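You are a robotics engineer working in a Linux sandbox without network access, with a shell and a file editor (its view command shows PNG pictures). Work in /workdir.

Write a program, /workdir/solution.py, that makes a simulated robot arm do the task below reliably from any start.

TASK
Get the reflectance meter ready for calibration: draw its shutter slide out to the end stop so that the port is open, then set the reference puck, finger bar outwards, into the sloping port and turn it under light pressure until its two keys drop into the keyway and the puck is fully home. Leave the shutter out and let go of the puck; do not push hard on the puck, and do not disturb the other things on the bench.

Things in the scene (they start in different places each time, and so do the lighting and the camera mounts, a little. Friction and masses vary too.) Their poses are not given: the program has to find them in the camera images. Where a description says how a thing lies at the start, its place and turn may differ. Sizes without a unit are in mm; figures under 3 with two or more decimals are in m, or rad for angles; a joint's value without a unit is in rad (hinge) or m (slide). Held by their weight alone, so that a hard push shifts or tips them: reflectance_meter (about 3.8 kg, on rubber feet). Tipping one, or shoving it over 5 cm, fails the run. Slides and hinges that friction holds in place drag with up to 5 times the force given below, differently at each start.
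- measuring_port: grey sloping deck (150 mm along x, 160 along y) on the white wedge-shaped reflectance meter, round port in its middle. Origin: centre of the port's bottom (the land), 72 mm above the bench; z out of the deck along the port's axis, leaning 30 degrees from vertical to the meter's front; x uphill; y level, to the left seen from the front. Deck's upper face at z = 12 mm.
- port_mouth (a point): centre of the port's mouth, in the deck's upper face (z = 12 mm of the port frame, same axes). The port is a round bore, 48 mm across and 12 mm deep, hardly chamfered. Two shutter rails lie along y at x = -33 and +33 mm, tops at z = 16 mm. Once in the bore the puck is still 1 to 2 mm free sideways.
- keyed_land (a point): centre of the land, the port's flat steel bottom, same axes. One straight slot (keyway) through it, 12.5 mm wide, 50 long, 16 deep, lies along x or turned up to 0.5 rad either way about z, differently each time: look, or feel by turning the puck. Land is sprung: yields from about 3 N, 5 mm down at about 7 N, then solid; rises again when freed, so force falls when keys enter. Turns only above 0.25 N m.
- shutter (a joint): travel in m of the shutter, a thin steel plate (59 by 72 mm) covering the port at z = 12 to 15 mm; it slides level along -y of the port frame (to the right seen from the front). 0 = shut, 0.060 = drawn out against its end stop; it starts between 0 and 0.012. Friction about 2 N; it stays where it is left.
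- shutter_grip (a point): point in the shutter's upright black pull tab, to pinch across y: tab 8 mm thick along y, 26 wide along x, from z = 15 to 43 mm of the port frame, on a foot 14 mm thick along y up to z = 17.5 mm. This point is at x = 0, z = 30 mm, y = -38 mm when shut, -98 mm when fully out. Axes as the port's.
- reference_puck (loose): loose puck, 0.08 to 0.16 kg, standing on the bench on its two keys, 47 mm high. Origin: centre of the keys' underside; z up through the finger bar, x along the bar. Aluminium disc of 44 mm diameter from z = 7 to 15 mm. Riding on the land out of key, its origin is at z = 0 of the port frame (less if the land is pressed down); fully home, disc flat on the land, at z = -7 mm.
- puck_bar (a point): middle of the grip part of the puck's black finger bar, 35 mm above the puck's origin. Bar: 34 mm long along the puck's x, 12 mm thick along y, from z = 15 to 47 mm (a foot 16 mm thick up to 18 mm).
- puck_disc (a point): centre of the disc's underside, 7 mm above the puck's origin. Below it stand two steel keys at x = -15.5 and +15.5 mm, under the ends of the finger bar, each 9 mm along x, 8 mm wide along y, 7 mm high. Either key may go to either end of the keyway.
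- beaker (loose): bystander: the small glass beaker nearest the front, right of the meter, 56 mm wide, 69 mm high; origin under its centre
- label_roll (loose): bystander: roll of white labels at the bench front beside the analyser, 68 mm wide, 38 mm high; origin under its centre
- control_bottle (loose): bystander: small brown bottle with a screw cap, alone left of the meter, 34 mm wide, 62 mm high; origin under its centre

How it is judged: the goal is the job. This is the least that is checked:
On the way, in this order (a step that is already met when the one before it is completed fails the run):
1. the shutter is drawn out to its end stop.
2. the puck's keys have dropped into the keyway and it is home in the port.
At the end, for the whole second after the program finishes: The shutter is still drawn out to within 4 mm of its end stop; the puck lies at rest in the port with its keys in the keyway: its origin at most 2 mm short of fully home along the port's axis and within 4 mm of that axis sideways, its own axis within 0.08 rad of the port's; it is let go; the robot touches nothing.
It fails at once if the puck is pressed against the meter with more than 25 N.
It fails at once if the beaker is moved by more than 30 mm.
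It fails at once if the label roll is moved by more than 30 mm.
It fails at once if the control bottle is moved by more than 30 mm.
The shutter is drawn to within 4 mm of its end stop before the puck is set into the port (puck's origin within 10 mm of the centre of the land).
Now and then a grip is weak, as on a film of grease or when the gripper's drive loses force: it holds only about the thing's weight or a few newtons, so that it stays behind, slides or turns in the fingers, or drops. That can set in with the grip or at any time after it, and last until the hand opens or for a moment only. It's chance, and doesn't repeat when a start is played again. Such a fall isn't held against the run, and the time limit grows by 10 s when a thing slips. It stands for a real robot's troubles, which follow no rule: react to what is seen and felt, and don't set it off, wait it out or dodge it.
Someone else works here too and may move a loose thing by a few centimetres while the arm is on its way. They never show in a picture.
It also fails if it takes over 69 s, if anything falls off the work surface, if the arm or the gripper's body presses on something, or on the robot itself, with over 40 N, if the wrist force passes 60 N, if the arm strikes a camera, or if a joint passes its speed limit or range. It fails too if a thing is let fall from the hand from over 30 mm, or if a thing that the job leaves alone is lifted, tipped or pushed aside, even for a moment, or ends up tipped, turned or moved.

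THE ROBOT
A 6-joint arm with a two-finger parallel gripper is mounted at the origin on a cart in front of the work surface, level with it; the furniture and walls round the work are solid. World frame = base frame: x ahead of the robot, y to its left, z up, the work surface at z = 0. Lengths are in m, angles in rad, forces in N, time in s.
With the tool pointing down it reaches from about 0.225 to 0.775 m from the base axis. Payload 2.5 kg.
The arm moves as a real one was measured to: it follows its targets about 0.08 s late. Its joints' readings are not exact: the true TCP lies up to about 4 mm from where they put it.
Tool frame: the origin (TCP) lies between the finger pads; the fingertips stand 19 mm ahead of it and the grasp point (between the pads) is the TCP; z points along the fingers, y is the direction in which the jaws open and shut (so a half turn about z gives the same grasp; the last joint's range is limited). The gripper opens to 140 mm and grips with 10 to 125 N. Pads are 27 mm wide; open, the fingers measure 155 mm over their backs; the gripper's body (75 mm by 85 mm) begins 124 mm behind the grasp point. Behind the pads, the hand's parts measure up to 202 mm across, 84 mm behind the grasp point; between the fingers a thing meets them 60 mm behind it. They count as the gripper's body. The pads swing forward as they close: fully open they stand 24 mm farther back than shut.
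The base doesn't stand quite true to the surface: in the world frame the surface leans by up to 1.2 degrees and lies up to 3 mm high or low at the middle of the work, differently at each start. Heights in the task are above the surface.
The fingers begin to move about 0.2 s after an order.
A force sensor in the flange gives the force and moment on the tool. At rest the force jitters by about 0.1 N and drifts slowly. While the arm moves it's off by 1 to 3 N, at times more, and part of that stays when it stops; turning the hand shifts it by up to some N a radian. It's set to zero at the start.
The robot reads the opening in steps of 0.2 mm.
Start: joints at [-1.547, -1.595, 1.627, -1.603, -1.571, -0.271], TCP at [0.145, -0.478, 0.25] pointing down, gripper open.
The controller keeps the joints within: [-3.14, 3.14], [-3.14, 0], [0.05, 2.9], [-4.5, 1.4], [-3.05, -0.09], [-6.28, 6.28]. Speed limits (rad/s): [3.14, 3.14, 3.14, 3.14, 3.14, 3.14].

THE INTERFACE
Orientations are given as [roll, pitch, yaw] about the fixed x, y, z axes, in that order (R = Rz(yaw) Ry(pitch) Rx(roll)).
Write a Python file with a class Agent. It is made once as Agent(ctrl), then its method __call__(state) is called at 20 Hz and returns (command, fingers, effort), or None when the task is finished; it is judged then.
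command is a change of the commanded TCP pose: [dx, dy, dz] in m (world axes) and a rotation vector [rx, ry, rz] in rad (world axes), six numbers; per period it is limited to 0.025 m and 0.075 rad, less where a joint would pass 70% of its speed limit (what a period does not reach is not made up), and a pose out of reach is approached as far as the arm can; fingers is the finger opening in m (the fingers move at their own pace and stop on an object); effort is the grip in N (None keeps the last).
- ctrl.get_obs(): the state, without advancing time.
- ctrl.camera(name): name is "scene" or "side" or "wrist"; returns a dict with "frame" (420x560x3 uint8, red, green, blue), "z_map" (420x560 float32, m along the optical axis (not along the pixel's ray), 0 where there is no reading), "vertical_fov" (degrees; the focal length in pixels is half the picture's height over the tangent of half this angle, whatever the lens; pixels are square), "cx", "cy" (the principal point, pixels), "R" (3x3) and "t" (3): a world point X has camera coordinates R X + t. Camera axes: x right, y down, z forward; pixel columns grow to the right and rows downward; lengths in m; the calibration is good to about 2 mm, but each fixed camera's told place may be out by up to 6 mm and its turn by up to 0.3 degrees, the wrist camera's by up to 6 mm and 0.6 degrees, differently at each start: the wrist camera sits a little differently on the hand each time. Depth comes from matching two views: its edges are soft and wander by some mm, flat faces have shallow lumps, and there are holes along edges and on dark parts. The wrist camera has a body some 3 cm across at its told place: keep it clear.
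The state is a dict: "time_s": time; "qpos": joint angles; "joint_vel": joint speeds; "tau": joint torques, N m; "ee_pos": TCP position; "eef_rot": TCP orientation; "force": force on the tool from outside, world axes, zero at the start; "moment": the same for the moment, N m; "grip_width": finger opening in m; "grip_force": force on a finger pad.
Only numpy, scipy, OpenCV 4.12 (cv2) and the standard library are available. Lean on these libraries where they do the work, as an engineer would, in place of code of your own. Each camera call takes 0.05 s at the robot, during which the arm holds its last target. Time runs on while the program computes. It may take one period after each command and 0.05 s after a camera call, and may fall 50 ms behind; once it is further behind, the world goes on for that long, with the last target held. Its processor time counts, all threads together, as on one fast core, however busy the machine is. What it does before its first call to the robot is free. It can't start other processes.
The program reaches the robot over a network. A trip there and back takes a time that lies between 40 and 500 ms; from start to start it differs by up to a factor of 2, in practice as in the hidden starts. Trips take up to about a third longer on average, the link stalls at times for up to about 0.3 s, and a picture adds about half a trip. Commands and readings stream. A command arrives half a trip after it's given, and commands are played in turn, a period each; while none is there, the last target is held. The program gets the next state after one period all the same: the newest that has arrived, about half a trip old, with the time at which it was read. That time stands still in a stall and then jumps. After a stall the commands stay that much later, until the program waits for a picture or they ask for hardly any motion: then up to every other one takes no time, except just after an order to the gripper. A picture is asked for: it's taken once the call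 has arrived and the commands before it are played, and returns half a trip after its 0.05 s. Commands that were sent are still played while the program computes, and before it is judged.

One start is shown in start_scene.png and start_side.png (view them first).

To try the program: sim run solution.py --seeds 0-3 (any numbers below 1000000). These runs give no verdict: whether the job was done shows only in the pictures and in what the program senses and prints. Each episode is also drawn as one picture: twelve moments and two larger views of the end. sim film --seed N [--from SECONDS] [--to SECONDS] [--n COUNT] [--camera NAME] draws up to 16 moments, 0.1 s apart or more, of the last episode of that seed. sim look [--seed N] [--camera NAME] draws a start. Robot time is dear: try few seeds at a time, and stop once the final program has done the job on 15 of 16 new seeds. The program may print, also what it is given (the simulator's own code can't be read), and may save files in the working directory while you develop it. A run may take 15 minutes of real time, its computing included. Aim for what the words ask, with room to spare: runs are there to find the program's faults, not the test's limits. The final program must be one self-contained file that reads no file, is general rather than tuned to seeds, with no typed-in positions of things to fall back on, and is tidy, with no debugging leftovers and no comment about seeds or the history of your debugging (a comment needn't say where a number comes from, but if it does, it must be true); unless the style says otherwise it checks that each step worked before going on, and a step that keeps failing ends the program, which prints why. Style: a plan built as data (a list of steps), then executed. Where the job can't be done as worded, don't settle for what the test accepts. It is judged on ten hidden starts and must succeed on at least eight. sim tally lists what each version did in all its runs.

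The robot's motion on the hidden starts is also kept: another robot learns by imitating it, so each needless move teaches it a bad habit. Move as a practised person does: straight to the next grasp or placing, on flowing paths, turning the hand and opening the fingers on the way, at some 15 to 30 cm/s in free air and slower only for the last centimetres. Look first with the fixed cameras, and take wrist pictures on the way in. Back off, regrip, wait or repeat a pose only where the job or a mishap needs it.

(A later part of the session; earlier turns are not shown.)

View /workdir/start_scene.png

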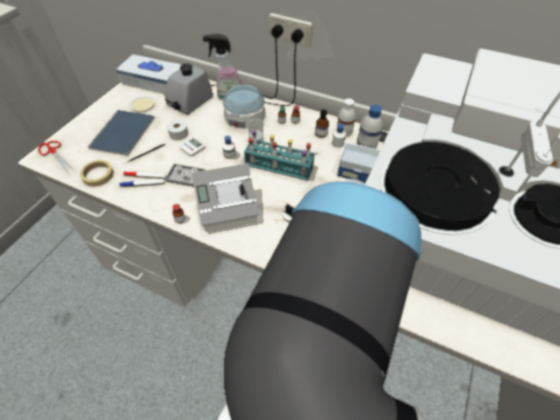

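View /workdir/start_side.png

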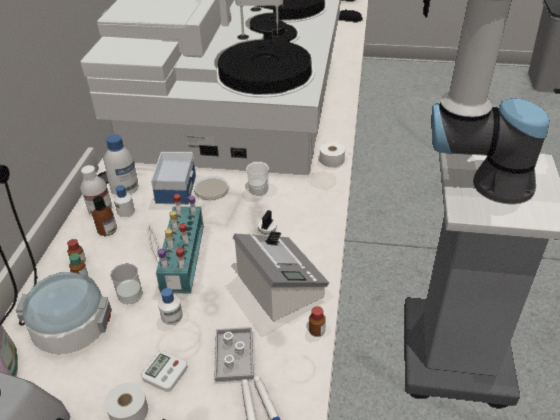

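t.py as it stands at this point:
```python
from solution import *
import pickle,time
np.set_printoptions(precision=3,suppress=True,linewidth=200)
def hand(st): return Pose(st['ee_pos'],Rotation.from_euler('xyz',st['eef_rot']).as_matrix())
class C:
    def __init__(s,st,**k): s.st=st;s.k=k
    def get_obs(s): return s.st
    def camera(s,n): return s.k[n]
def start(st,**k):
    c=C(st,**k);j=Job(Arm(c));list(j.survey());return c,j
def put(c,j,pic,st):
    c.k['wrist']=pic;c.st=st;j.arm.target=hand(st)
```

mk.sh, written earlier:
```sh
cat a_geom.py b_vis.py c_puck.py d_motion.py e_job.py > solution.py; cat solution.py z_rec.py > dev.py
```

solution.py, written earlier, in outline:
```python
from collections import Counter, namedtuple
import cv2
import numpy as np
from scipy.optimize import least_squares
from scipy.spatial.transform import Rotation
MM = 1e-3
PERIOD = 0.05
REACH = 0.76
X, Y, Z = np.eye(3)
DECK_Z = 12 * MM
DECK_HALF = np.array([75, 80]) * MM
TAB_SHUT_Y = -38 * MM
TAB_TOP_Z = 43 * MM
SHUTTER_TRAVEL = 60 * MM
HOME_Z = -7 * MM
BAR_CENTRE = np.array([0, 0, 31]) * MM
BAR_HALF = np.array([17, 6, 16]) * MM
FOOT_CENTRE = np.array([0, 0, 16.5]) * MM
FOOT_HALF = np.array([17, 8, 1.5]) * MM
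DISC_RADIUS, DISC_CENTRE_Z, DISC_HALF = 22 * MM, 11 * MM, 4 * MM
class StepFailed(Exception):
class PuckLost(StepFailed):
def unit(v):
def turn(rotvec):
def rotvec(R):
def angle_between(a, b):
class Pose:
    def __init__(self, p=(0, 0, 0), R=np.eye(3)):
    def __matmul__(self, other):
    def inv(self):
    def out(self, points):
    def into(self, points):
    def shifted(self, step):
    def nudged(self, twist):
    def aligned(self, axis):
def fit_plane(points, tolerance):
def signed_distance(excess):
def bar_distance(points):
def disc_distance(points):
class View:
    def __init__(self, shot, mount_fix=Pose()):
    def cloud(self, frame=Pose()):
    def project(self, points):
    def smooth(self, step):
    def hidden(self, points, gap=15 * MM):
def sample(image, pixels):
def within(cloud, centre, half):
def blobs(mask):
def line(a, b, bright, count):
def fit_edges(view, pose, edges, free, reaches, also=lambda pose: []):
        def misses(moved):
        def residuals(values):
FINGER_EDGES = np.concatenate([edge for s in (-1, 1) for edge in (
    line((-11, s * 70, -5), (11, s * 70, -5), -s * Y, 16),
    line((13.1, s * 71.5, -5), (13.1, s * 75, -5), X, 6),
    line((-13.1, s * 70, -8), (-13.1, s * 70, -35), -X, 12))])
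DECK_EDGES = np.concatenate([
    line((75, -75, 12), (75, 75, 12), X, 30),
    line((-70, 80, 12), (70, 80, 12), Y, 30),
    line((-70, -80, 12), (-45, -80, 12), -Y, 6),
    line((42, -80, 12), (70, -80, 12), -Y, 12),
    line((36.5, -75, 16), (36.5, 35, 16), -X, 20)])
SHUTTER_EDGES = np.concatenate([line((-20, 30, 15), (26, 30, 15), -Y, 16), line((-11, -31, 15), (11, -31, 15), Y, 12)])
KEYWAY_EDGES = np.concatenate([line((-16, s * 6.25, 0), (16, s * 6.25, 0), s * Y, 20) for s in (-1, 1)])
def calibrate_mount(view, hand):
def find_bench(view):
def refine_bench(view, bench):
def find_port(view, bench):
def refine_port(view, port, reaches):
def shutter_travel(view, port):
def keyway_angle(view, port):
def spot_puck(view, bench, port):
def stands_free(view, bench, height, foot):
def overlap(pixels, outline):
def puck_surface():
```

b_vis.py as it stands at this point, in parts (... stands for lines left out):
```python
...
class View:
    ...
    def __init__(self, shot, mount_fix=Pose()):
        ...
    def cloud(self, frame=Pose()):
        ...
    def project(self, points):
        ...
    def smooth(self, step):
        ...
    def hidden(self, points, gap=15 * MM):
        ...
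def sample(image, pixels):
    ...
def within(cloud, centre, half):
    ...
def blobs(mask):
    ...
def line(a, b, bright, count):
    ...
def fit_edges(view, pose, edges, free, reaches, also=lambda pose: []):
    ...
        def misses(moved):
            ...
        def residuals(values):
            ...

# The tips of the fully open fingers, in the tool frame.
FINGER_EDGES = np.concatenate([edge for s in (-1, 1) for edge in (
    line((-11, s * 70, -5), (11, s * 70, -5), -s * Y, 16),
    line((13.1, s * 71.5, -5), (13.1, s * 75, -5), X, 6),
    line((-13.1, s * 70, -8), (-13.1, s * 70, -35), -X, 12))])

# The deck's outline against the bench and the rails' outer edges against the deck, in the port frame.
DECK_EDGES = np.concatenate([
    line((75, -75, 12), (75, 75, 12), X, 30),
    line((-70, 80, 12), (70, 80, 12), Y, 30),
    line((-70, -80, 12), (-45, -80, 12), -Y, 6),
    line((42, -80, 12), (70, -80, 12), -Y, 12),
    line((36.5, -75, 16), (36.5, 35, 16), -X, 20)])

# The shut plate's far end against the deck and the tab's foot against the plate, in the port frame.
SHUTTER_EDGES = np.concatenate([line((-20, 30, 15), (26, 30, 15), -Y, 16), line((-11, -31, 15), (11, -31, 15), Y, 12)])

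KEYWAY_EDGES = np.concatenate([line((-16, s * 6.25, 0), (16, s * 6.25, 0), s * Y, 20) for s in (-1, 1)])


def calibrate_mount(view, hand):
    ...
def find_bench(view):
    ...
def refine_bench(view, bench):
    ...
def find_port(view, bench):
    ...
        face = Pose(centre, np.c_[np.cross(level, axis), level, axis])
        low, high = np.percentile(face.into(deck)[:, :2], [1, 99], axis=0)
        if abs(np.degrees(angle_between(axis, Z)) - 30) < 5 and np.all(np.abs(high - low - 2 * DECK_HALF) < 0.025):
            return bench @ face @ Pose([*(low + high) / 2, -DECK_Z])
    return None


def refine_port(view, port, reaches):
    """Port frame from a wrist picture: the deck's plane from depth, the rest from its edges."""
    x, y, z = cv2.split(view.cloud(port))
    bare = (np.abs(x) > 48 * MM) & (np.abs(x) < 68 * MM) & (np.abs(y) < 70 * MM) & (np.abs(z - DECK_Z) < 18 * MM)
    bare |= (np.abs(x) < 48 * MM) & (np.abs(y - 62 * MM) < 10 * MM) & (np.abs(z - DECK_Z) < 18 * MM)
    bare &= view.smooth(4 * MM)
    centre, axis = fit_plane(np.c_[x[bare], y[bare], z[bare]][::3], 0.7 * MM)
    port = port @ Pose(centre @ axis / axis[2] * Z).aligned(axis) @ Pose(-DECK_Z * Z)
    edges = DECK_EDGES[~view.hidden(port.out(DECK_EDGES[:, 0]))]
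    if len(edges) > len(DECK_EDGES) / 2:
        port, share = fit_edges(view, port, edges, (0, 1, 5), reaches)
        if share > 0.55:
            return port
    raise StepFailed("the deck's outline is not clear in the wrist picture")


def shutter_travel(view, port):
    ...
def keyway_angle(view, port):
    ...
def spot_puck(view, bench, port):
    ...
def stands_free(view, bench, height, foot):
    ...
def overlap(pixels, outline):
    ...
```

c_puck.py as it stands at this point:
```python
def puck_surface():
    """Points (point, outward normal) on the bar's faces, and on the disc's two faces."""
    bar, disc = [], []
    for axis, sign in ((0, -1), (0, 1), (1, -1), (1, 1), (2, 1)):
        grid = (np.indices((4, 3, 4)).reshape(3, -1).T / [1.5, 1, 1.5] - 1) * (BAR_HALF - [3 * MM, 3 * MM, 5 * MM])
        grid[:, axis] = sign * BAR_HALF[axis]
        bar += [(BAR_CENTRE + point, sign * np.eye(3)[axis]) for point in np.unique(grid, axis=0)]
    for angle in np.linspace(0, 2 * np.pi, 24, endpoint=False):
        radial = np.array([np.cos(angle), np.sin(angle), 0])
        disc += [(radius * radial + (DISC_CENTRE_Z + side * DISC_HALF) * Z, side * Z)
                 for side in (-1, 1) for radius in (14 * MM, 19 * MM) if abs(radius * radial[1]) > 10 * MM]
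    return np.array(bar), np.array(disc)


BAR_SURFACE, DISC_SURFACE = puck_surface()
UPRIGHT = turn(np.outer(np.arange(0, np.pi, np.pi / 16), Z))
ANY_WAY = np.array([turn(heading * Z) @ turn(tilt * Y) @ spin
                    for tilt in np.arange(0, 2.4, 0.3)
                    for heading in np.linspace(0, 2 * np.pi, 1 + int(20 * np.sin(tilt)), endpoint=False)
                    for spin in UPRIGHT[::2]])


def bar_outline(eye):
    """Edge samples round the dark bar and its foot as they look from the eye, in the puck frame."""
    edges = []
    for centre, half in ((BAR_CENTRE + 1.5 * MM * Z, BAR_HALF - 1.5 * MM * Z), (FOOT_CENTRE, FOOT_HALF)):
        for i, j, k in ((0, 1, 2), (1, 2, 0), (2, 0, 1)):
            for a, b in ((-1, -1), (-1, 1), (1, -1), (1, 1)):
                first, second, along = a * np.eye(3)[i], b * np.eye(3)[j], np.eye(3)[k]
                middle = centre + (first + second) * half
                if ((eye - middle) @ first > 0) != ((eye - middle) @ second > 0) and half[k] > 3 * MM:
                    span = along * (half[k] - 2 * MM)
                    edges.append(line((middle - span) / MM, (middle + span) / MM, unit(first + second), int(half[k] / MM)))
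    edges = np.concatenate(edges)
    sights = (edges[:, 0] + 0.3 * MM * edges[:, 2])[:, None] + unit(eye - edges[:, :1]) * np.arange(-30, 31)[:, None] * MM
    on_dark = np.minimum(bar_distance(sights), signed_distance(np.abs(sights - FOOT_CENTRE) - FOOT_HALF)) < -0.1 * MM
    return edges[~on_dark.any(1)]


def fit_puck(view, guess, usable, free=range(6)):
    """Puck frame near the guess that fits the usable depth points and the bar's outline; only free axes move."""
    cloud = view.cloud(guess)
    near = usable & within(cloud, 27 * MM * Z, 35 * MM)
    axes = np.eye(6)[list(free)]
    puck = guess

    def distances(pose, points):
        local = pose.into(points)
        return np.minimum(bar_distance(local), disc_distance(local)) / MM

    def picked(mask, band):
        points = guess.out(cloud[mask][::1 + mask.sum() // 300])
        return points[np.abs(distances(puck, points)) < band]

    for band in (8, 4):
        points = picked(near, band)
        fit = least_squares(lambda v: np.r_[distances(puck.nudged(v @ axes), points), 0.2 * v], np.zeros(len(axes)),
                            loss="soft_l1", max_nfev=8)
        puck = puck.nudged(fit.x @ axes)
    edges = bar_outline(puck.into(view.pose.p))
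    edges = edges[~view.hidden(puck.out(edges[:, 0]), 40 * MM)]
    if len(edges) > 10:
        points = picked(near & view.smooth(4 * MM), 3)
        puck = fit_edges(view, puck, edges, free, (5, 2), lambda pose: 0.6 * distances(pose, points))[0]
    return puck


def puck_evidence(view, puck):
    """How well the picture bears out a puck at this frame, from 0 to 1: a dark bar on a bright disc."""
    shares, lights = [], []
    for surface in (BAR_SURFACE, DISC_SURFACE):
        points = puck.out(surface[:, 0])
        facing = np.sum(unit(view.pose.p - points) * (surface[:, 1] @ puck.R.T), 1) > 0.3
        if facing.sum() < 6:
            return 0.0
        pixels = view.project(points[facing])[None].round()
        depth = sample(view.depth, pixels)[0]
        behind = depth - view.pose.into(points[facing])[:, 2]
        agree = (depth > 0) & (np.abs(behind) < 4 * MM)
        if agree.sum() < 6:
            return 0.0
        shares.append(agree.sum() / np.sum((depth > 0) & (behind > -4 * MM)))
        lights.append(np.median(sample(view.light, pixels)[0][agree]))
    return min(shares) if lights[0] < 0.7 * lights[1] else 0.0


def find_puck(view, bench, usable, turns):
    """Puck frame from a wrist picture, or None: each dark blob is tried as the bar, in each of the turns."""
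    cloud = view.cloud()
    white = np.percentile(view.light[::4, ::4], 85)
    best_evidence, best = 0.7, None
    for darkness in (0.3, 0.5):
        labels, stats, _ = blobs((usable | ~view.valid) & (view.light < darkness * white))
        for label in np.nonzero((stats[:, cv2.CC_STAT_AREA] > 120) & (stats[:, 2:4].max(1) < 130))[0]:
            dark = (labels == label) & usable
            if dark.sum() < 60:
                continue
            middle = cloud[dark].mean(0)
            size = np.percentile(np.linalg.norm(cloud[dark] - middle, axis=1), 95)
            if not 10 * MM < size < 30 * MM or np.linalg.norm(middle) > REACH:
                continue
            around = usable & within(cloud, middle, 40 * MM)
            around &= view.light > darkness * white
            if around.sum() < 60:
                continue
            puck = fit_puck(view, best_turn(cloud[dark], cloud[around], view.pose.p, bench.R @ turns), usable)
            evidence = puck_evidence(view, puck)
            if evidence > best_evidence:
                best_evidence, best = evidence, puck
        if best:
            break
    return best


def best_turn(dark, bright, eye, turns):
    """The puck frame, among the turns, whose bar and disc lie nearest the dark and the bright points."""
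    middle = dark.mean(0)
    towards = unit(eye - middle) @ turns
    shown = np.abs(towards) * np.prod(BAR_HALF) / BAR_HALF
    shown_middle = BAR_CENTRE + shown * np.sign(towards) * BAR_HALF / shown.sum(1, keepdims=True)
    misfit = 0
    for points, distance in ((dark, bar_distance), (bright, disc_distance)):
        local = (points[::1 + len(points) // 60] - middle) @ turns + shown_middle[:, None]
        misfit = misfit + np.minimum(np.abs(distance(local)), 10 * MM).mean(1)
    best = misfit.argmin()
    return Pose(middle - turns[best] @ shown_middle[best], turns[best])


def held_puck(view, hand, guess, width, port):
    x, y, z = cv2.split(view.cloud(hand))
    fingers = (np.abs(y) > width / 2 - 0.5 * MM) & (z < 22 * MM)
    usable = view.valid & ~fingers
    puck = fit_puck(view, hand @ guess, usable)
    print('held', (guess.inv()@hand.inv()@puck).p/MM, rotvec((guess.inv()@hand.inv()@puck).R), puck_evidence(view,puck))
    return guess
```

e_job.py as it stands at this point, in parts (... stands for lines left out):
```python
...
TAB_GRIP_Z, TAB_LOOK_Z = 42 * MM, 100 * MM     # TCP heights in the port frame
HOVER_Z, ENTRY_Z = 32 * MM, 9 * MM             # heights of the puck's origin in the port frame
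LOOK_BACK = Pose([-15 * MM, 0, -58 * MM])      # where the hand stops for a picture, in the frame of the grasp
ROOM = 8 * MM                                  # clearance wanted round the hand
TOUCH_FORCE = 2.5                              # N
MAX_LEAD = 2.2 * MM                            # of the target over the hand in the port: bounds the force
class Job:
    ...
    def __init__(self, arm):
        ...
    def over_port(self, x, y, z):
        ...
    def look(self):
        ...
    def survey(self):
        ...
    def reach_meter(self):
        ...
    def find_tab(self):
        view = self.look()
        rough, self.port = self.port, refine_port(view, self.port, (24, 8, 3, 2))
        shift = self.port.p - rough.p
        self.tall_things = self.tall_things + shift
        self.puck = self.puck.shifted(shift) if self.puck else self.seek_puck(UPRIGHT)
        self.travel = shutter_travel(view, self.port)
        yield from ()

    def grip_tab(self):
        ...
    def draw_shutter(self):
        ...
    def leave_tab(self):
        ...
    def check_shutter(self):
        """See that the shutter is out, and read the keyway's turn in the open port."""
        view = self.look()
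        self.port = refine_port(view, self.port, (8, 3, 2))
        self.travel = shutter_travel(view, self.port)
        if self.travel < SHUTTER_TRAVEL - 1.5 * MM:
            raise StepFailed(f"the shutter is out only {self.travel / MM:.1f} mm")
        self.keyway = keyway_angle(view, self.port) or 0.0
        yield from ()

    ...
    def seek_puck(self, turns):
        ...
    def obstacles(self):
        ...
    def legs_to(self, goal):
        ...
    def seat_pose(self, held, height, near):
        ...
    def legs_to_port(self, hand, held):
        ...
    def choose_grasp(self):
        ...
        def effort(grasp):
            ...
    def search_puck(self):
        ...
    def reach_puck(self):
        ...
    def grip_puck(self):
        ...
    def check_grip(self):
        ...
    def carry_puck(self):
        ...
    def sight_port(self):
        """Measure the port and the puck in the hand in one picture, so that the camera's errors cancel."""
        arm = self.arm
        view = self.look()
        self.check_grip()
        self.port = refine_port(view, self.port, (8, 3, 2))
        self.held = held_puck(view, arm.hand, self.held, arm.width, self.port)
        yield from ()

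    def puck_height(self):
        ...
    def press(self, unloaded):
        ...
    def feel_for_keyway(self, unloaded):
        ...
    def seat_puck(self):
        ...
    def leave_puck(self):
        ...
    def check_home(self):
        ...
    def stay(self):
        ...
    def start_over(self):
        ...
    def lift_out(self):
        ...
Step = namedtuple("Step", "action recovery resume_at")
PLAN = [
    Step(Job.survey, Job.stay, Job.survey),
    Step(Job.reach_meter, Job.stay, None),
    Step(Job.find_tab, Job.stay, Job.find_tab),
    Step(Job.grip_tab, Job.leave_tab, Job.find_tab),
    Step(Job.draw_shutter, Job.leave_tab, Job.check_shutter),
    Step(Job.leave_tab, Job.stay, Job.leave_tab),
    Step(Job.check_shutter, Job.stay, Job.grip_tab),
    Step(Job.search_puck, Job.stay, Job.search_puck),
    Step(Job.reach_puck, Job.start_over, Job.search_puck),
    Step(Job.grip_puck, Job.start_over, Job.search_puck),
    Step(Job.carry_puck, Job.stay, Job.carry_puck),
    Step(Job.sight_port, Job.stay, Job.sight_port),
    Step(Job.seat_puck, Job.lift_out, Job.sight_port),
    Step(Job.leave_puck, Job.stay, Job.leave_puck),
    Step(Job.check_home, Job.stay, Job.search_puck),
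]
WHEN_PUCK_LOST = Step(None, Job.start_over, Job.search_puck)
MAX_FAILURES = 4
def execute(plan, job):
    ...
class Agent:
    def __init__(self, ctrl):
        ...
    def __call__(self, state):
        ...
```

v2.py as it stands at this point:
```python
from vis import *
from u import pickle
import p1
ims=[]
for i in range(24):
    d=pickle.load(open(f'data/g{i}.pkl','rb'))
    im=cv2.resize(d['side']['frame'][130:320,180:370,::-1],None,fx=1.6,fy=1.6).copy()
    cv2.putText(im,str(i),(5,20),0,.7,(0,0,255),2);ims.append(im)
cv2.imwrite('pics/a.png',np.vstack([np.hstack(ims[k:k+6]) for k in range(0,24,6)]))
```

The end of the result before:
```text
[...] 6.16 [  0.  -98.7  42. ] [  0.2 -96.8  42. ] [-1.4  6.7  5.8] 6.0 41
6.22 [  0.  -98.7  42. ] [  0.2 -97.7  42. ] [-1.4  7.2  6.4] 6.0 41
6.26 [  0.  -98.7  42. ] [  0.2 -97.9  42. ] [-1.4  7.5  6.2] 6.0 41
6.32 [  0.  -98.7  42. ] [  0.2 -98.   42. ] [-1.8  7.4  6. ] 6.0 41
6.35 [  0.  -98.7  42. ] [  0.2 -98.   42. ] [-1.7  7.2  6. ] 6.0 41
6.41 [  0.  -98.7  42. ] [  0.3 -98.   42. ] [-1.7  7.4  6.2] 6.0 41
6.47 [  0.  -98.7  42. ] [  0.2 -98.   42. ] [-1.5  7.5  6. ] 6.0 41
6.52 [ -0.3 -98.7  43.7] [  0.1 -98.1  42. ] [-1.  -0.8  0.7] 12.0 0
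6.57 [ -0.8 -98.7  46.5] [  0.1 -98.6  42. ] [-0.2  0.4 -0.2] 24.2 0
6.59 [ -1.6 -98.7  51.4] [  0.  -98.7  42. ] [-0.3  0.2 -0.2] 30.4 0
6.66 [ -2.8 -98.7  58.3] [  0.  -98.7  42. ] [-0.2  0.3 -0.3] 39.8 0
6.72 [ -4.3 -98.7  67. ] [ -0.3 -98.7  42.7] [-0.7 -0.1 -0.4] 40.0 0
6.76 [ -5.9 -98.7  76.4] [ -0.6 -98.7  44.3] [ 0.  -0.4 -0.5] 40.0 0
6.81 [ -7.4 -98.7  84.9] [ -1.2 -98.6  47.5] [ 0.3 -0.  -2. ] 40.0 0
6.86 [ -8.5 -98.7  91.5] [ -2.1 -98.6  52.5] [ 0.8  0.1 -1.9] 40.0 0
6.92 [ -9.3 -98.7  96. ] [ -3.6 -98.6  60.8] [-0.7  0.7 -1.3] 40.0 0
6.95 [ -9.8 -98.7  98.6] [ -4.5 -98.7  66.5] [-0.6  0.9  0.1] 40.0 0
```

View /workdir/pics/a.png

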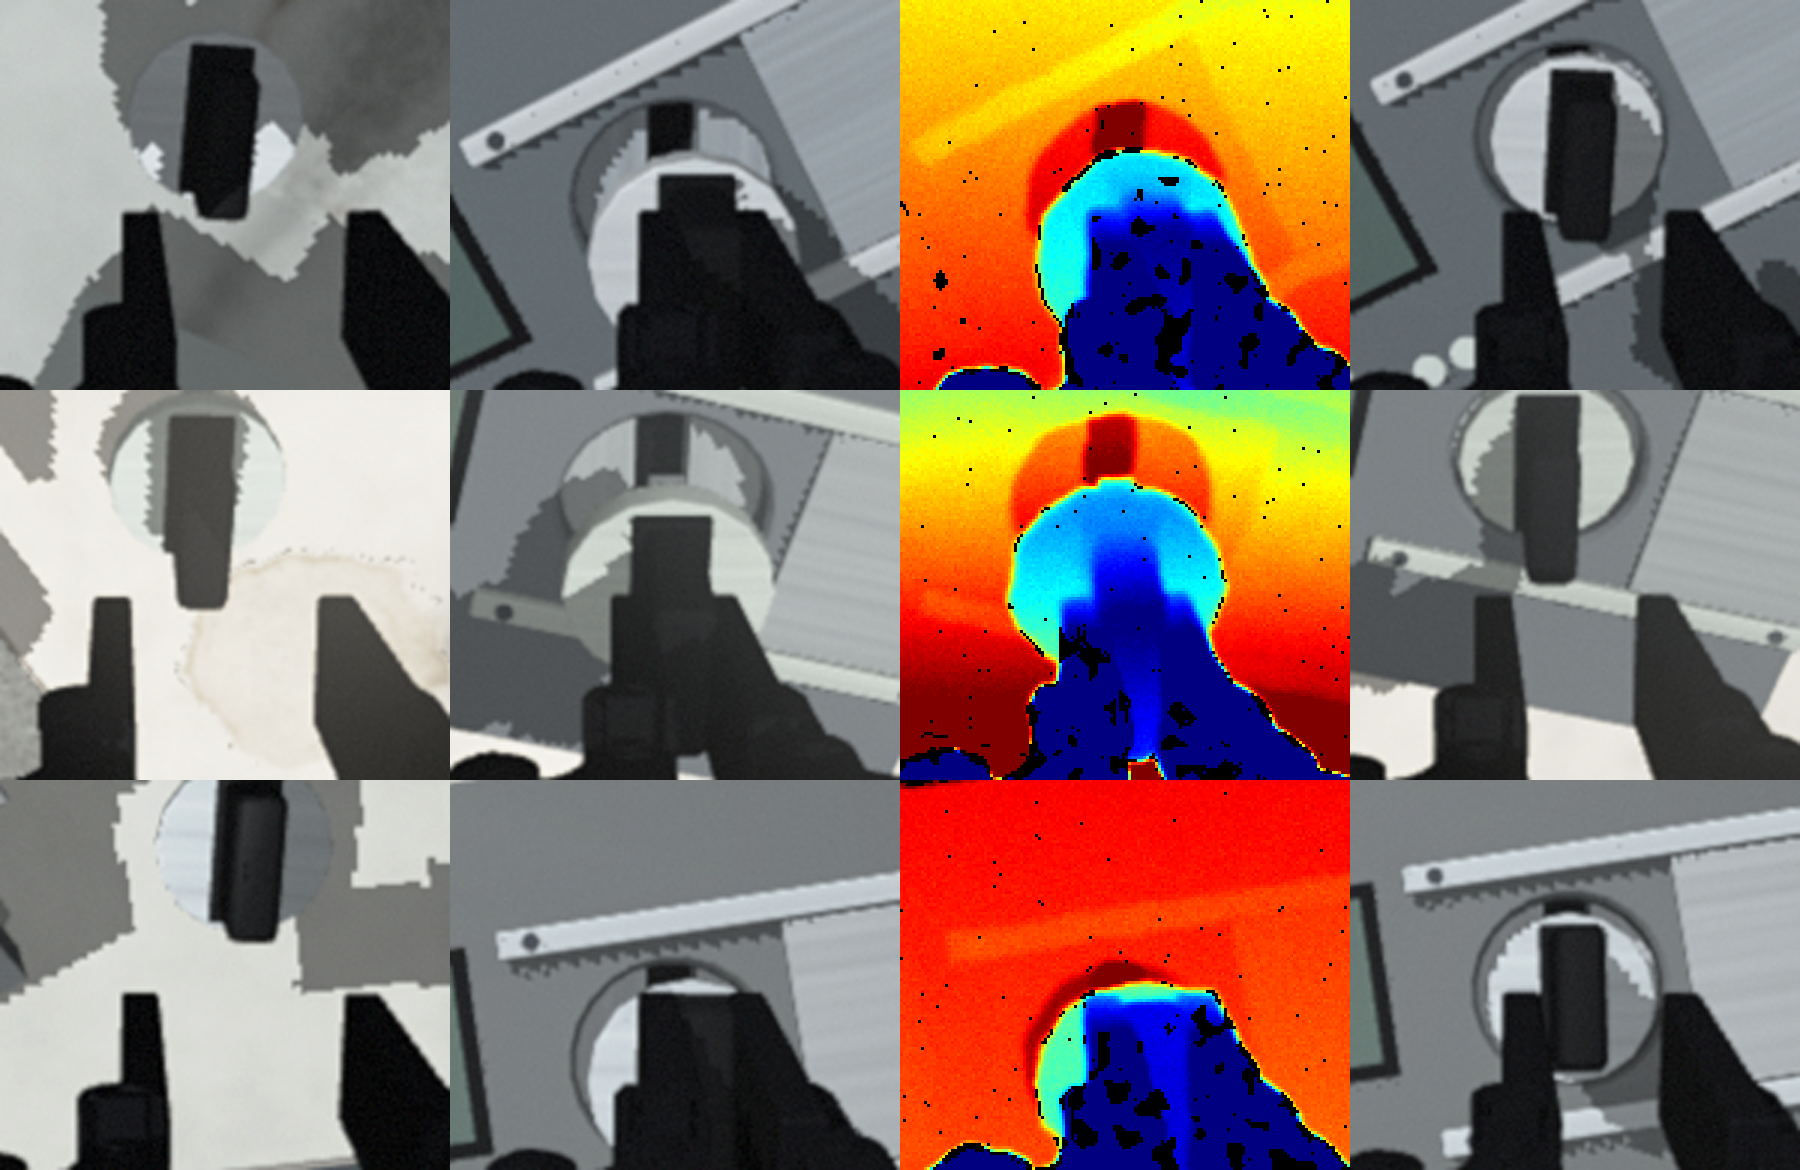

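```bash
cd /workdir; cat > v.py <<'E'
from t import *
import solution as S
np.set_printoptions(precision=2)
E={'top':((75,-75,12),(75,75,12),X),'left':((-70,80,12),(70,80,12),Y),'right':((42,-80,12),(70,-80,12),-Y),
'u_out':((36.5,-70,16),(36.5,30,16),-X),'u_in':((29.5,-25,16),(29.5,35,16),X),'l_in':((-29.5,-25,16),(-29.5,35,16),-X),'l_out':((-36.5,-25,16),(-36.5,35,16),X),
'u_end':((31,38,16),(35,38,16),-Y),
'd_top':((36,49,13),(36,71,13),X),'d_bot':((-13,49,13),(-13,71,13),-X),'d_l':((-10,74,13),(33,74,13),Y),'d_r':((-10,46,13),(33,46,13),-Y)}
print(list(E))
for i in (3,4,2):
    log,pics,notes=pickle.load(open(f'data/r{i}.pkl','rb'))
    fix=calibrate_mount(View(pics[0][1]),hand(pics[0][2]))
    for n,t,k,d in notes:
        if n in('find_tab','check_shutter','sight_port','check_home'):
            v=View(pics[k-1][1],fix);P=Pose(*d['port']);r=[]
            for name,(a,b,br) in E.items():
                e=line(a,b,br,20);e=e[~v.hidden(P.out(e[:,0]))]
                ax=int(np.abs(br).argmax())
                if len(e)<5: r.append('    -');continue
                Q,sh=fit_edges(v,P,e,(ax,),(5,3));r.append('%5.1f'%(P.into(Q.p)[ax]/MM+a[ax]) if sh>.5 else '    ?')
            q=v.cloud(P)/MM;m=v.valid&(abs(q[...,0]-11)<15)&(abs(q[...,1]-60)<6)&(q[...,2]<20)
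            print(i,'%-14s'%n,*r,(P.into(v.pose.p)/MM).round(),'%.2f'%np.median(q[m][:,2]))
log,pics,notes=pickle.load(open(f'data/r4.pkl','rb'))
for st,p,R,o in log:
    if 4.8<st['time_s']<6.6 and int(st['time_s']*20)%4==0:
        if st['time_s']<5: f0,m0=st['force'],st['moment']
        print(st['time_s'],(st['force']-f0)@R,(st['moment']-m0)@R)
E
python3 v.py
```

```text
['top', 'left', 'right', 'u_out', 'u_in', 'l_in', 'l_out', 'u_end', 'd_top', 'd_bot', 'd_l', 'd_r']
3 find_tab        74.8  79.9 -80.0  37.0  30.5 -29.7 -36.6  37.7  34.8 -14.7  73.7  46.0 [ 74.  -8. 299.] 12.99
3 check_shutter   74.8  79.9 -79.9  37.1  30.3 -29.4 -36.5  37.6  35.0 -14.8  73.6  45.7 [ 68. -74. 302.] 12.82
3 sight_port      74.9  79.9 -79.9  36.9  30.0     -     -  37.9  34.7 -14.9  73.6  45.9 [ 81. -13. 280.] 12.69
3 check_home      74.8  79.9 -79.9  37.1  30.3 -29.3 -36.5  37.9  35.0 -14.5  73.6  46.0 [ 72.  -8. 302.] 12.73
4 find_tab        74.9  80.0 -80.2  36.9  30.5 -30.2 -36.7  37.7  34.8 -15.0  73.8  46.0 [ 67. -16. 309.] 12.83
4 check_shutter   74.9  80.0 -80.1  36.9  30.2 -29.9 -36.7  37.5  34.9 -14.8  73.6  45.8 [ 67. -79. 302.] 12.90
4 sight_port      75.0     ? -80.0  35.1  28.3 -30.7 -38.9  37.7  33.0 -16.9  74.0  46.2 [123.  52. 250.] 12.73
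4 check_home      75.0     ? -80.0  35.3  28.5 -31.4 -38.6  37.8  33.1 -16.8  74.0  46.2 [123.  52. 275.] 12.72
2 find_tab        74.9  80.0 -80.0  37.0  30.5 -30.0 -36.7  38.0  34.8 -14.8  73.7  46.0 [ 79. -12. 295.] 13.10
2 check_shutter   74.9  80.0 -79.9  37.1  30.3 -29.5 -36.6  37.8  34.9 -14.8  73.6  45.8 [ 70. -73. 305.] 12.96
2 sight_port      74.9  80.0 -79.9  36.8  30.3     -     -  37.9  34.8 -14.8  73.8  46.1 [ 16.  23. 298.] 12.69
2 check_home      74.8  80.0 -80.0  36.7  30.2 -30.3 -36.8  37.9  34.6 -15.0  73.9  46.1 [  0.  27. 315.] 12.89
4.8167 [0. 0. 0.] [0. 0. 0.]
5.0083 [-0.28 -0.03 -0.32] [-0.01 -0.    0.01]
5.2167 [-1.74 -2.13 -4.38] [ 0.6  -0.52 -0.15]
5.4167 [-3.04 -7.62 -6.52] [ 2.43 -0.84 -0.14]
5.8167 [-2.43 -6.9  -5.42] [ 2.28 -0.52 -0.15]
6.0 [-2.5  -7.26 -7.28] [ 2.27 -0.38 -0.14]
6.2167 [-1.45 -7.2  -6.41] [ 2.22 -0.34 -0.15]
6.4083 [-1.71 -7.35 -6.23] [ 2.22 -0.29 -0.14]
```

```bash
cd /workdir; python3 - <<'E'
s=open('b_vis.py').read()
a=s.index("# The deck's outline against");b=s.index("# The shut plate's")
s=s[:a]+'''# The deck's outline against the bench, in the port frame.
DECK_OUTLINE = np.concatenate([
    line((75, -75, 12), (75, 75, 12), X, 24), line((-70, 80, 12), (70, 80, 12), Y, 24),
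    line((-70, -80, 12), (-45, -80, 12), -Y, 6), line((42, -80, 12), (70, -80, 12), -Y, 10)])

# The bright rails and the display's black frame against the deck, in the port frame.
DECK_MARKS = np.concatenate([
    line((36.9, -75, 16), (36.9, 35, 16), -X, 20), line((-36.7, -75, 16), (-36.7, 35, 16), X, 14),
    line((31.5, 37.8, 16), (35.5, 37.8, 16), -Y, 4),
    line((34.8, 48, 13), (34.8, 71, 13), X, 10), line((-14.8, 48, 13), (-14.8, 71, 13), -X, 10),
    line((-12, 73.7, 13), (32, 73.7, 13), Y, 10), line((-12, 45.9, 13), (32, 45.9, 13), -Y, 10)])

'''+s[b:]
s=s.replace("def refine_port(view, port, reaches):","def refine_port(view, port, rough=False):")
a=s.index("    edges = DECK_EDGES[~");b=s.index("    raise StepFailed(\"the deck's outline")
s=s[:a]+'''    if rough:
        port = fit_edges(view, port, DECK_OUTLINE[~view.hidden(port.out(DECK_OUTLINE[:, 0]))], (0, 1, 5), (24, 8))[0]
    # Where the camera sees the deck's side face, the outline is that face's lower edge and is left out.
    beyond = np.sum((port.into(view.pose.p) - DECK_OUTLINE[:, 0]) * DECK_OUTLINE[:, 2], 1)
    edges = np.concatenate([DECK_OUTLINE[beyond < 10 * MM], DECK_MARKS])
    edges = edges[~view.hidden(port.out(edges[:, 0]))]
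    if len(edges) > 40:
        port, share = fit_edges(view, port, edges, (0, 1, 5), (6, 3, 2))
        if share > 0.55:
            return port
'''+s[b:]
s=s.replace("the deck's outline is not clear","the deck is not clear")
open('b_vis.py','w').write(s)

s=open('c_puck.py').read()
s=s[:s.index("def held_puck(")]
s=s.replace('''def fit_puck(view, guess, usable, free=range(6)):
    """Puck frame near the guess that fits the usable depth points and the bar's outline; only free axes move."""''','''def fit_puck(view, guess, usable, free=range(6), edges_of=None):
    """Puck frame near the guess that fits the usable depth points and the bar's outline; only free axes move.

    edges_of(frame) gives the edge samples to use in place of the bar's outline.
    """''')
s=s.replace('''    edges = bar_outline(puck.into(view.pose.p))
''','''    edges = edges_of(puck) if edges_of else bar_outline(puck.into(view.pose.p))
''')
s=s.replace('''def puck_evidence(view, puck):
    """How well the picture bears out a puck at this frame, from 0 to 1: a dark bar on a bright disc."""
    shares, lights = [], []
    for surface in (BAR_SURFACE, DISC_SURFACE):
        points = puck.out(surface[:, 0])
        facing = np.sum(unit(view.pose.p - points) * (surface[:, 1] @ puck.R.T), 1) > 0.3
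        if facing.sum() < 6:
            return 0.0
        pixels = view.project(points[facing])[None].round()
        depth = sample(view.depth, pixels)[0]
        behind = depth - view.pose.into(points[facing])[:, 2]
        agree = (depth > 0) & (np.abs(behind) < 4 * MM)
        if agree.sum() < 6:
            return 0.0
        shares.append(agree.sum() / np.sum((depth > 0) & (behind > -4 * MM)))
        lights.append(np.median(sample(view.light, pixels)[0][agree]))
    return min(shares) if lights[0] < 0.7 * lights[1] else 0.0
''','''def surface_seen(view, puck, surface):
    """The share of a puck surface's unhidden points that the depth bears out, and how bright they are."""
    points = puck.out(surface[:, 0])
    facing = np.sum(unit(view.pose.p - points) * (surface[:, 1] @ puck.R.T), 1) > 0.3
    pixels = view.project(points)[None].round()
    depth = sample(view.depth, pixels)[0]
    behind = depth - view.pose.into(points)[:, 2]
    unhidden = facing & (depth > 0) & (behind > -4 * MM)
    agree = unhidden & (behind < 4 * MM)
    if agree.sum() < 4:
        return 0.0, 0.0
    return agree.sum() / unhidden.sum(), np.median(sample(view.light, pixels)[0][agree])


def puck_evidence(view, puck):
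    """How well the picture bears out a puck at this frame, from 0 to 1: a dark bar on a brighter disc."""
    (bar, bar_light), (disc, disc_light) = (surface_seen(view, puck, part) for part in (BAR_SURFACE, DISC_SURFACE))
    return min(bar, disc) if bar_light < 0.8 * disc_light else 0.0
''')
s=s.replace('''UPRIGHT =''','''DISC_RIM = np.array([[DISC_RADIUS * radial + (DISC_CENTRE_Z + DISC_HALF) * Z, np.cross(Z, radial), -radial]
                     for radial in turn(np.outer(np.linspace(0, 2 * np.pi, 72, endpoint=False), Z)) @ X])
UPRIGHT =''',1)
s+='''def held_puck(view, hand, nominal, width, port):
    """Frame of the puck in the hand, or None. Between the pads it can only have slid, or swung about their normal."""
    cloud = view.cloud(hand)
    x, y, z = cv2.split(view.cloud(port))
    usable = view.valid & ((z > 18 * MM) | (np.hypot(x, y) < DISC_RADIUS) & (z > 3 * MM))
    usable &= within(cloud, 25 * MM * Z, 45 * MM) & (np.abs(cloud[..., 1]) < 25 * MM)
    usable &= (cloud[..., 2] > 22 * MM) | (np.abs(cloud[..., 1]) < width / 2 - 1 * MM)
    points = cloud[usable & view.smooth(4 * MM)]
    if len(points) < 100:
        return None
    points = points[::1 + len(points) // 120]

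    slides = np.mgrid[-12:13:3, 0:1, -9:22:3].reshape(3, -1).T * MM
    best_misfit, guess = np.inf, None
    for swing in np.linspace(-0.8, 0.8, 17):
        swung = Pose(R=turn(swing * Y)) @ nominal
        local = swung.into(points - slides[:, None])
        misfit = np.minimum(np.abs(np.minimum(bar_distance(local), disc_distance(local))), 5 * MM).mean(1)
        misfit += 0.02 * np.linalg.norm(slides, axis=1)
        if misfit.min() < best_misfit:
            best_misfit, guess = misfit.min(), swung.shifted(slides[misfit.argmin()])

    def edges_of(puck):
        edges = np.concatenate([bar_outline(puck.into(view.pose.p)), DISC_RIM])
        ends = puck.out(edges[:, :1, :])
        sights = ends + unit(view.pose.p - ends) * np.arange(2, 120, 3)[:, None] * MM
        centres, halves = hand_boxes(width + 2 * MM)
        behind_fingers = signed_distance(np.abs(hand.into(sights)[:, :, None] - centres[:2]) - halves[:2]) < 1.5 * MM
        behind_bar = bar_distance(puck.into(sights)) < -0.5 * MM
        return edges[~behind_fingers.any((1, 2)) & ~behind_bar.any(1)]

    across = int(np.abs(nominal.R[1]).argmax())
    puck = fit_puck(view, hand @ guess, usable, (1 - across, 2, 3 + across), edges_of)
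    return hand.inv() @ puck if surface_seen(view, puck, DISC_SURFACE)[0] > 0.7 else None


'''
open('c_puck.py','w').write(s)
s=open('e_job.py').read()
s=s.replace("refine_port(view, self.port, (24, 8, 3, 2))","refine_port(view, self.port, rough=True)").replace(", (8, 3, 2))",")")
s=s.replace('''        self.held = held_puck(view, arm.hand, self.held, arm.width, self.port)
''','''        held = held_puck(view, arm.hand, self.grasp.hand.inv(), arm.width, self.port)
        if held is None:
            raise StepFailed("the puck cannot be made out between the fingers")
        self.held = held
''')
open('e_job.py','w').write(s)
E
sh mk.sh; cat > h.py <<'E'
from t import *
import solution as S,sys
np.set_printoptions(precision=2)
ims=[]
for i in map(int,sys.argv[1:]):
    log,pics,notes=pickle.load(open(f'data/r{i}.pkl','rb'))
    c,j=start(pics[0][2],wrist=pics[0][1],side=pics[1][1])
    for n,t,k,d in notes:
        if n in('find_tab','check_shutter','sight_port','check_home'):
            put(c,j,*pics[k-1][1:]);t=time.process_time()
            if n=='sight_port':
                H=Pose(*d['held']);j.grasp=min(GRASPS,key=lambda g:np.linalg.norm(rotvec(g.hand.R@H.R)))
            try:list(getattr(j,n)())
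            except StepFailed as e: print('FAIL',e)
            print(i,n,j.port.p/MM,'%.3f'%(time.process_time()-t))
            if n=='sight_port':
                D=j.grasp.hand@j.held;print('    held',D.p/MM,rotvec(D.R))
                v=j.view;im=cv2.resize(pics[k-1][1]['frame'][170:290,250:380,::-1],None,fx=4,fy=4,interpolation=cv2.INTER_CUBIC).copy()
                pk=j.arm.hand@j.held
                for q in v.project(np.r_[pk.out(np.concatenate([DISC_RIM,bar_outline(pk.into(v.pose.p))])[:,0]),j.port.out(DISC_RIM[:,0]*[24/22,24/22,12/15])]): cv2.circle(im,tuple(((q-[250,170]+.5)*4).astype(int).tolist()),1,(0,0,255),-1)
                ims.append(im)
while len(ims)%3: ims.append(ims[0]*0)
cv2.imwrite('pics/a.png',np.vstack([np.hstack(ims[k:k+3]) for k in range(0,len(ims),3)]))
E
OMP_NUM_THREADS=1 python3 h.py 3 4 2
```

View /workdir/pics/a.png

```text
3 find_tab [505.78 418.03  74.31] 0.092
3 check_shutter [505.69 418.09  74.33] 0.017
Traceback (most recent call last):
  File "/workdir/h.py", line 13, in <module>
    try:list(getattr(j,n)())
        ~~~~^^^^^^^^^^^^^^^^
  File "/workdir/solution.py", line 961, in sight_port
    self.check_grip()
    ~~~~~~~~~~~~~~~^^
  File "/workdir/solution.py", line 949, in check_grip
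    if self.arm.width < self.grip_width - 4 * MM:
                        ~~~~~~~~~~~~~~~~^~~~~~~~
TypeError: unsupported operand type(s) for -: 'NoneType' and 'float'
```

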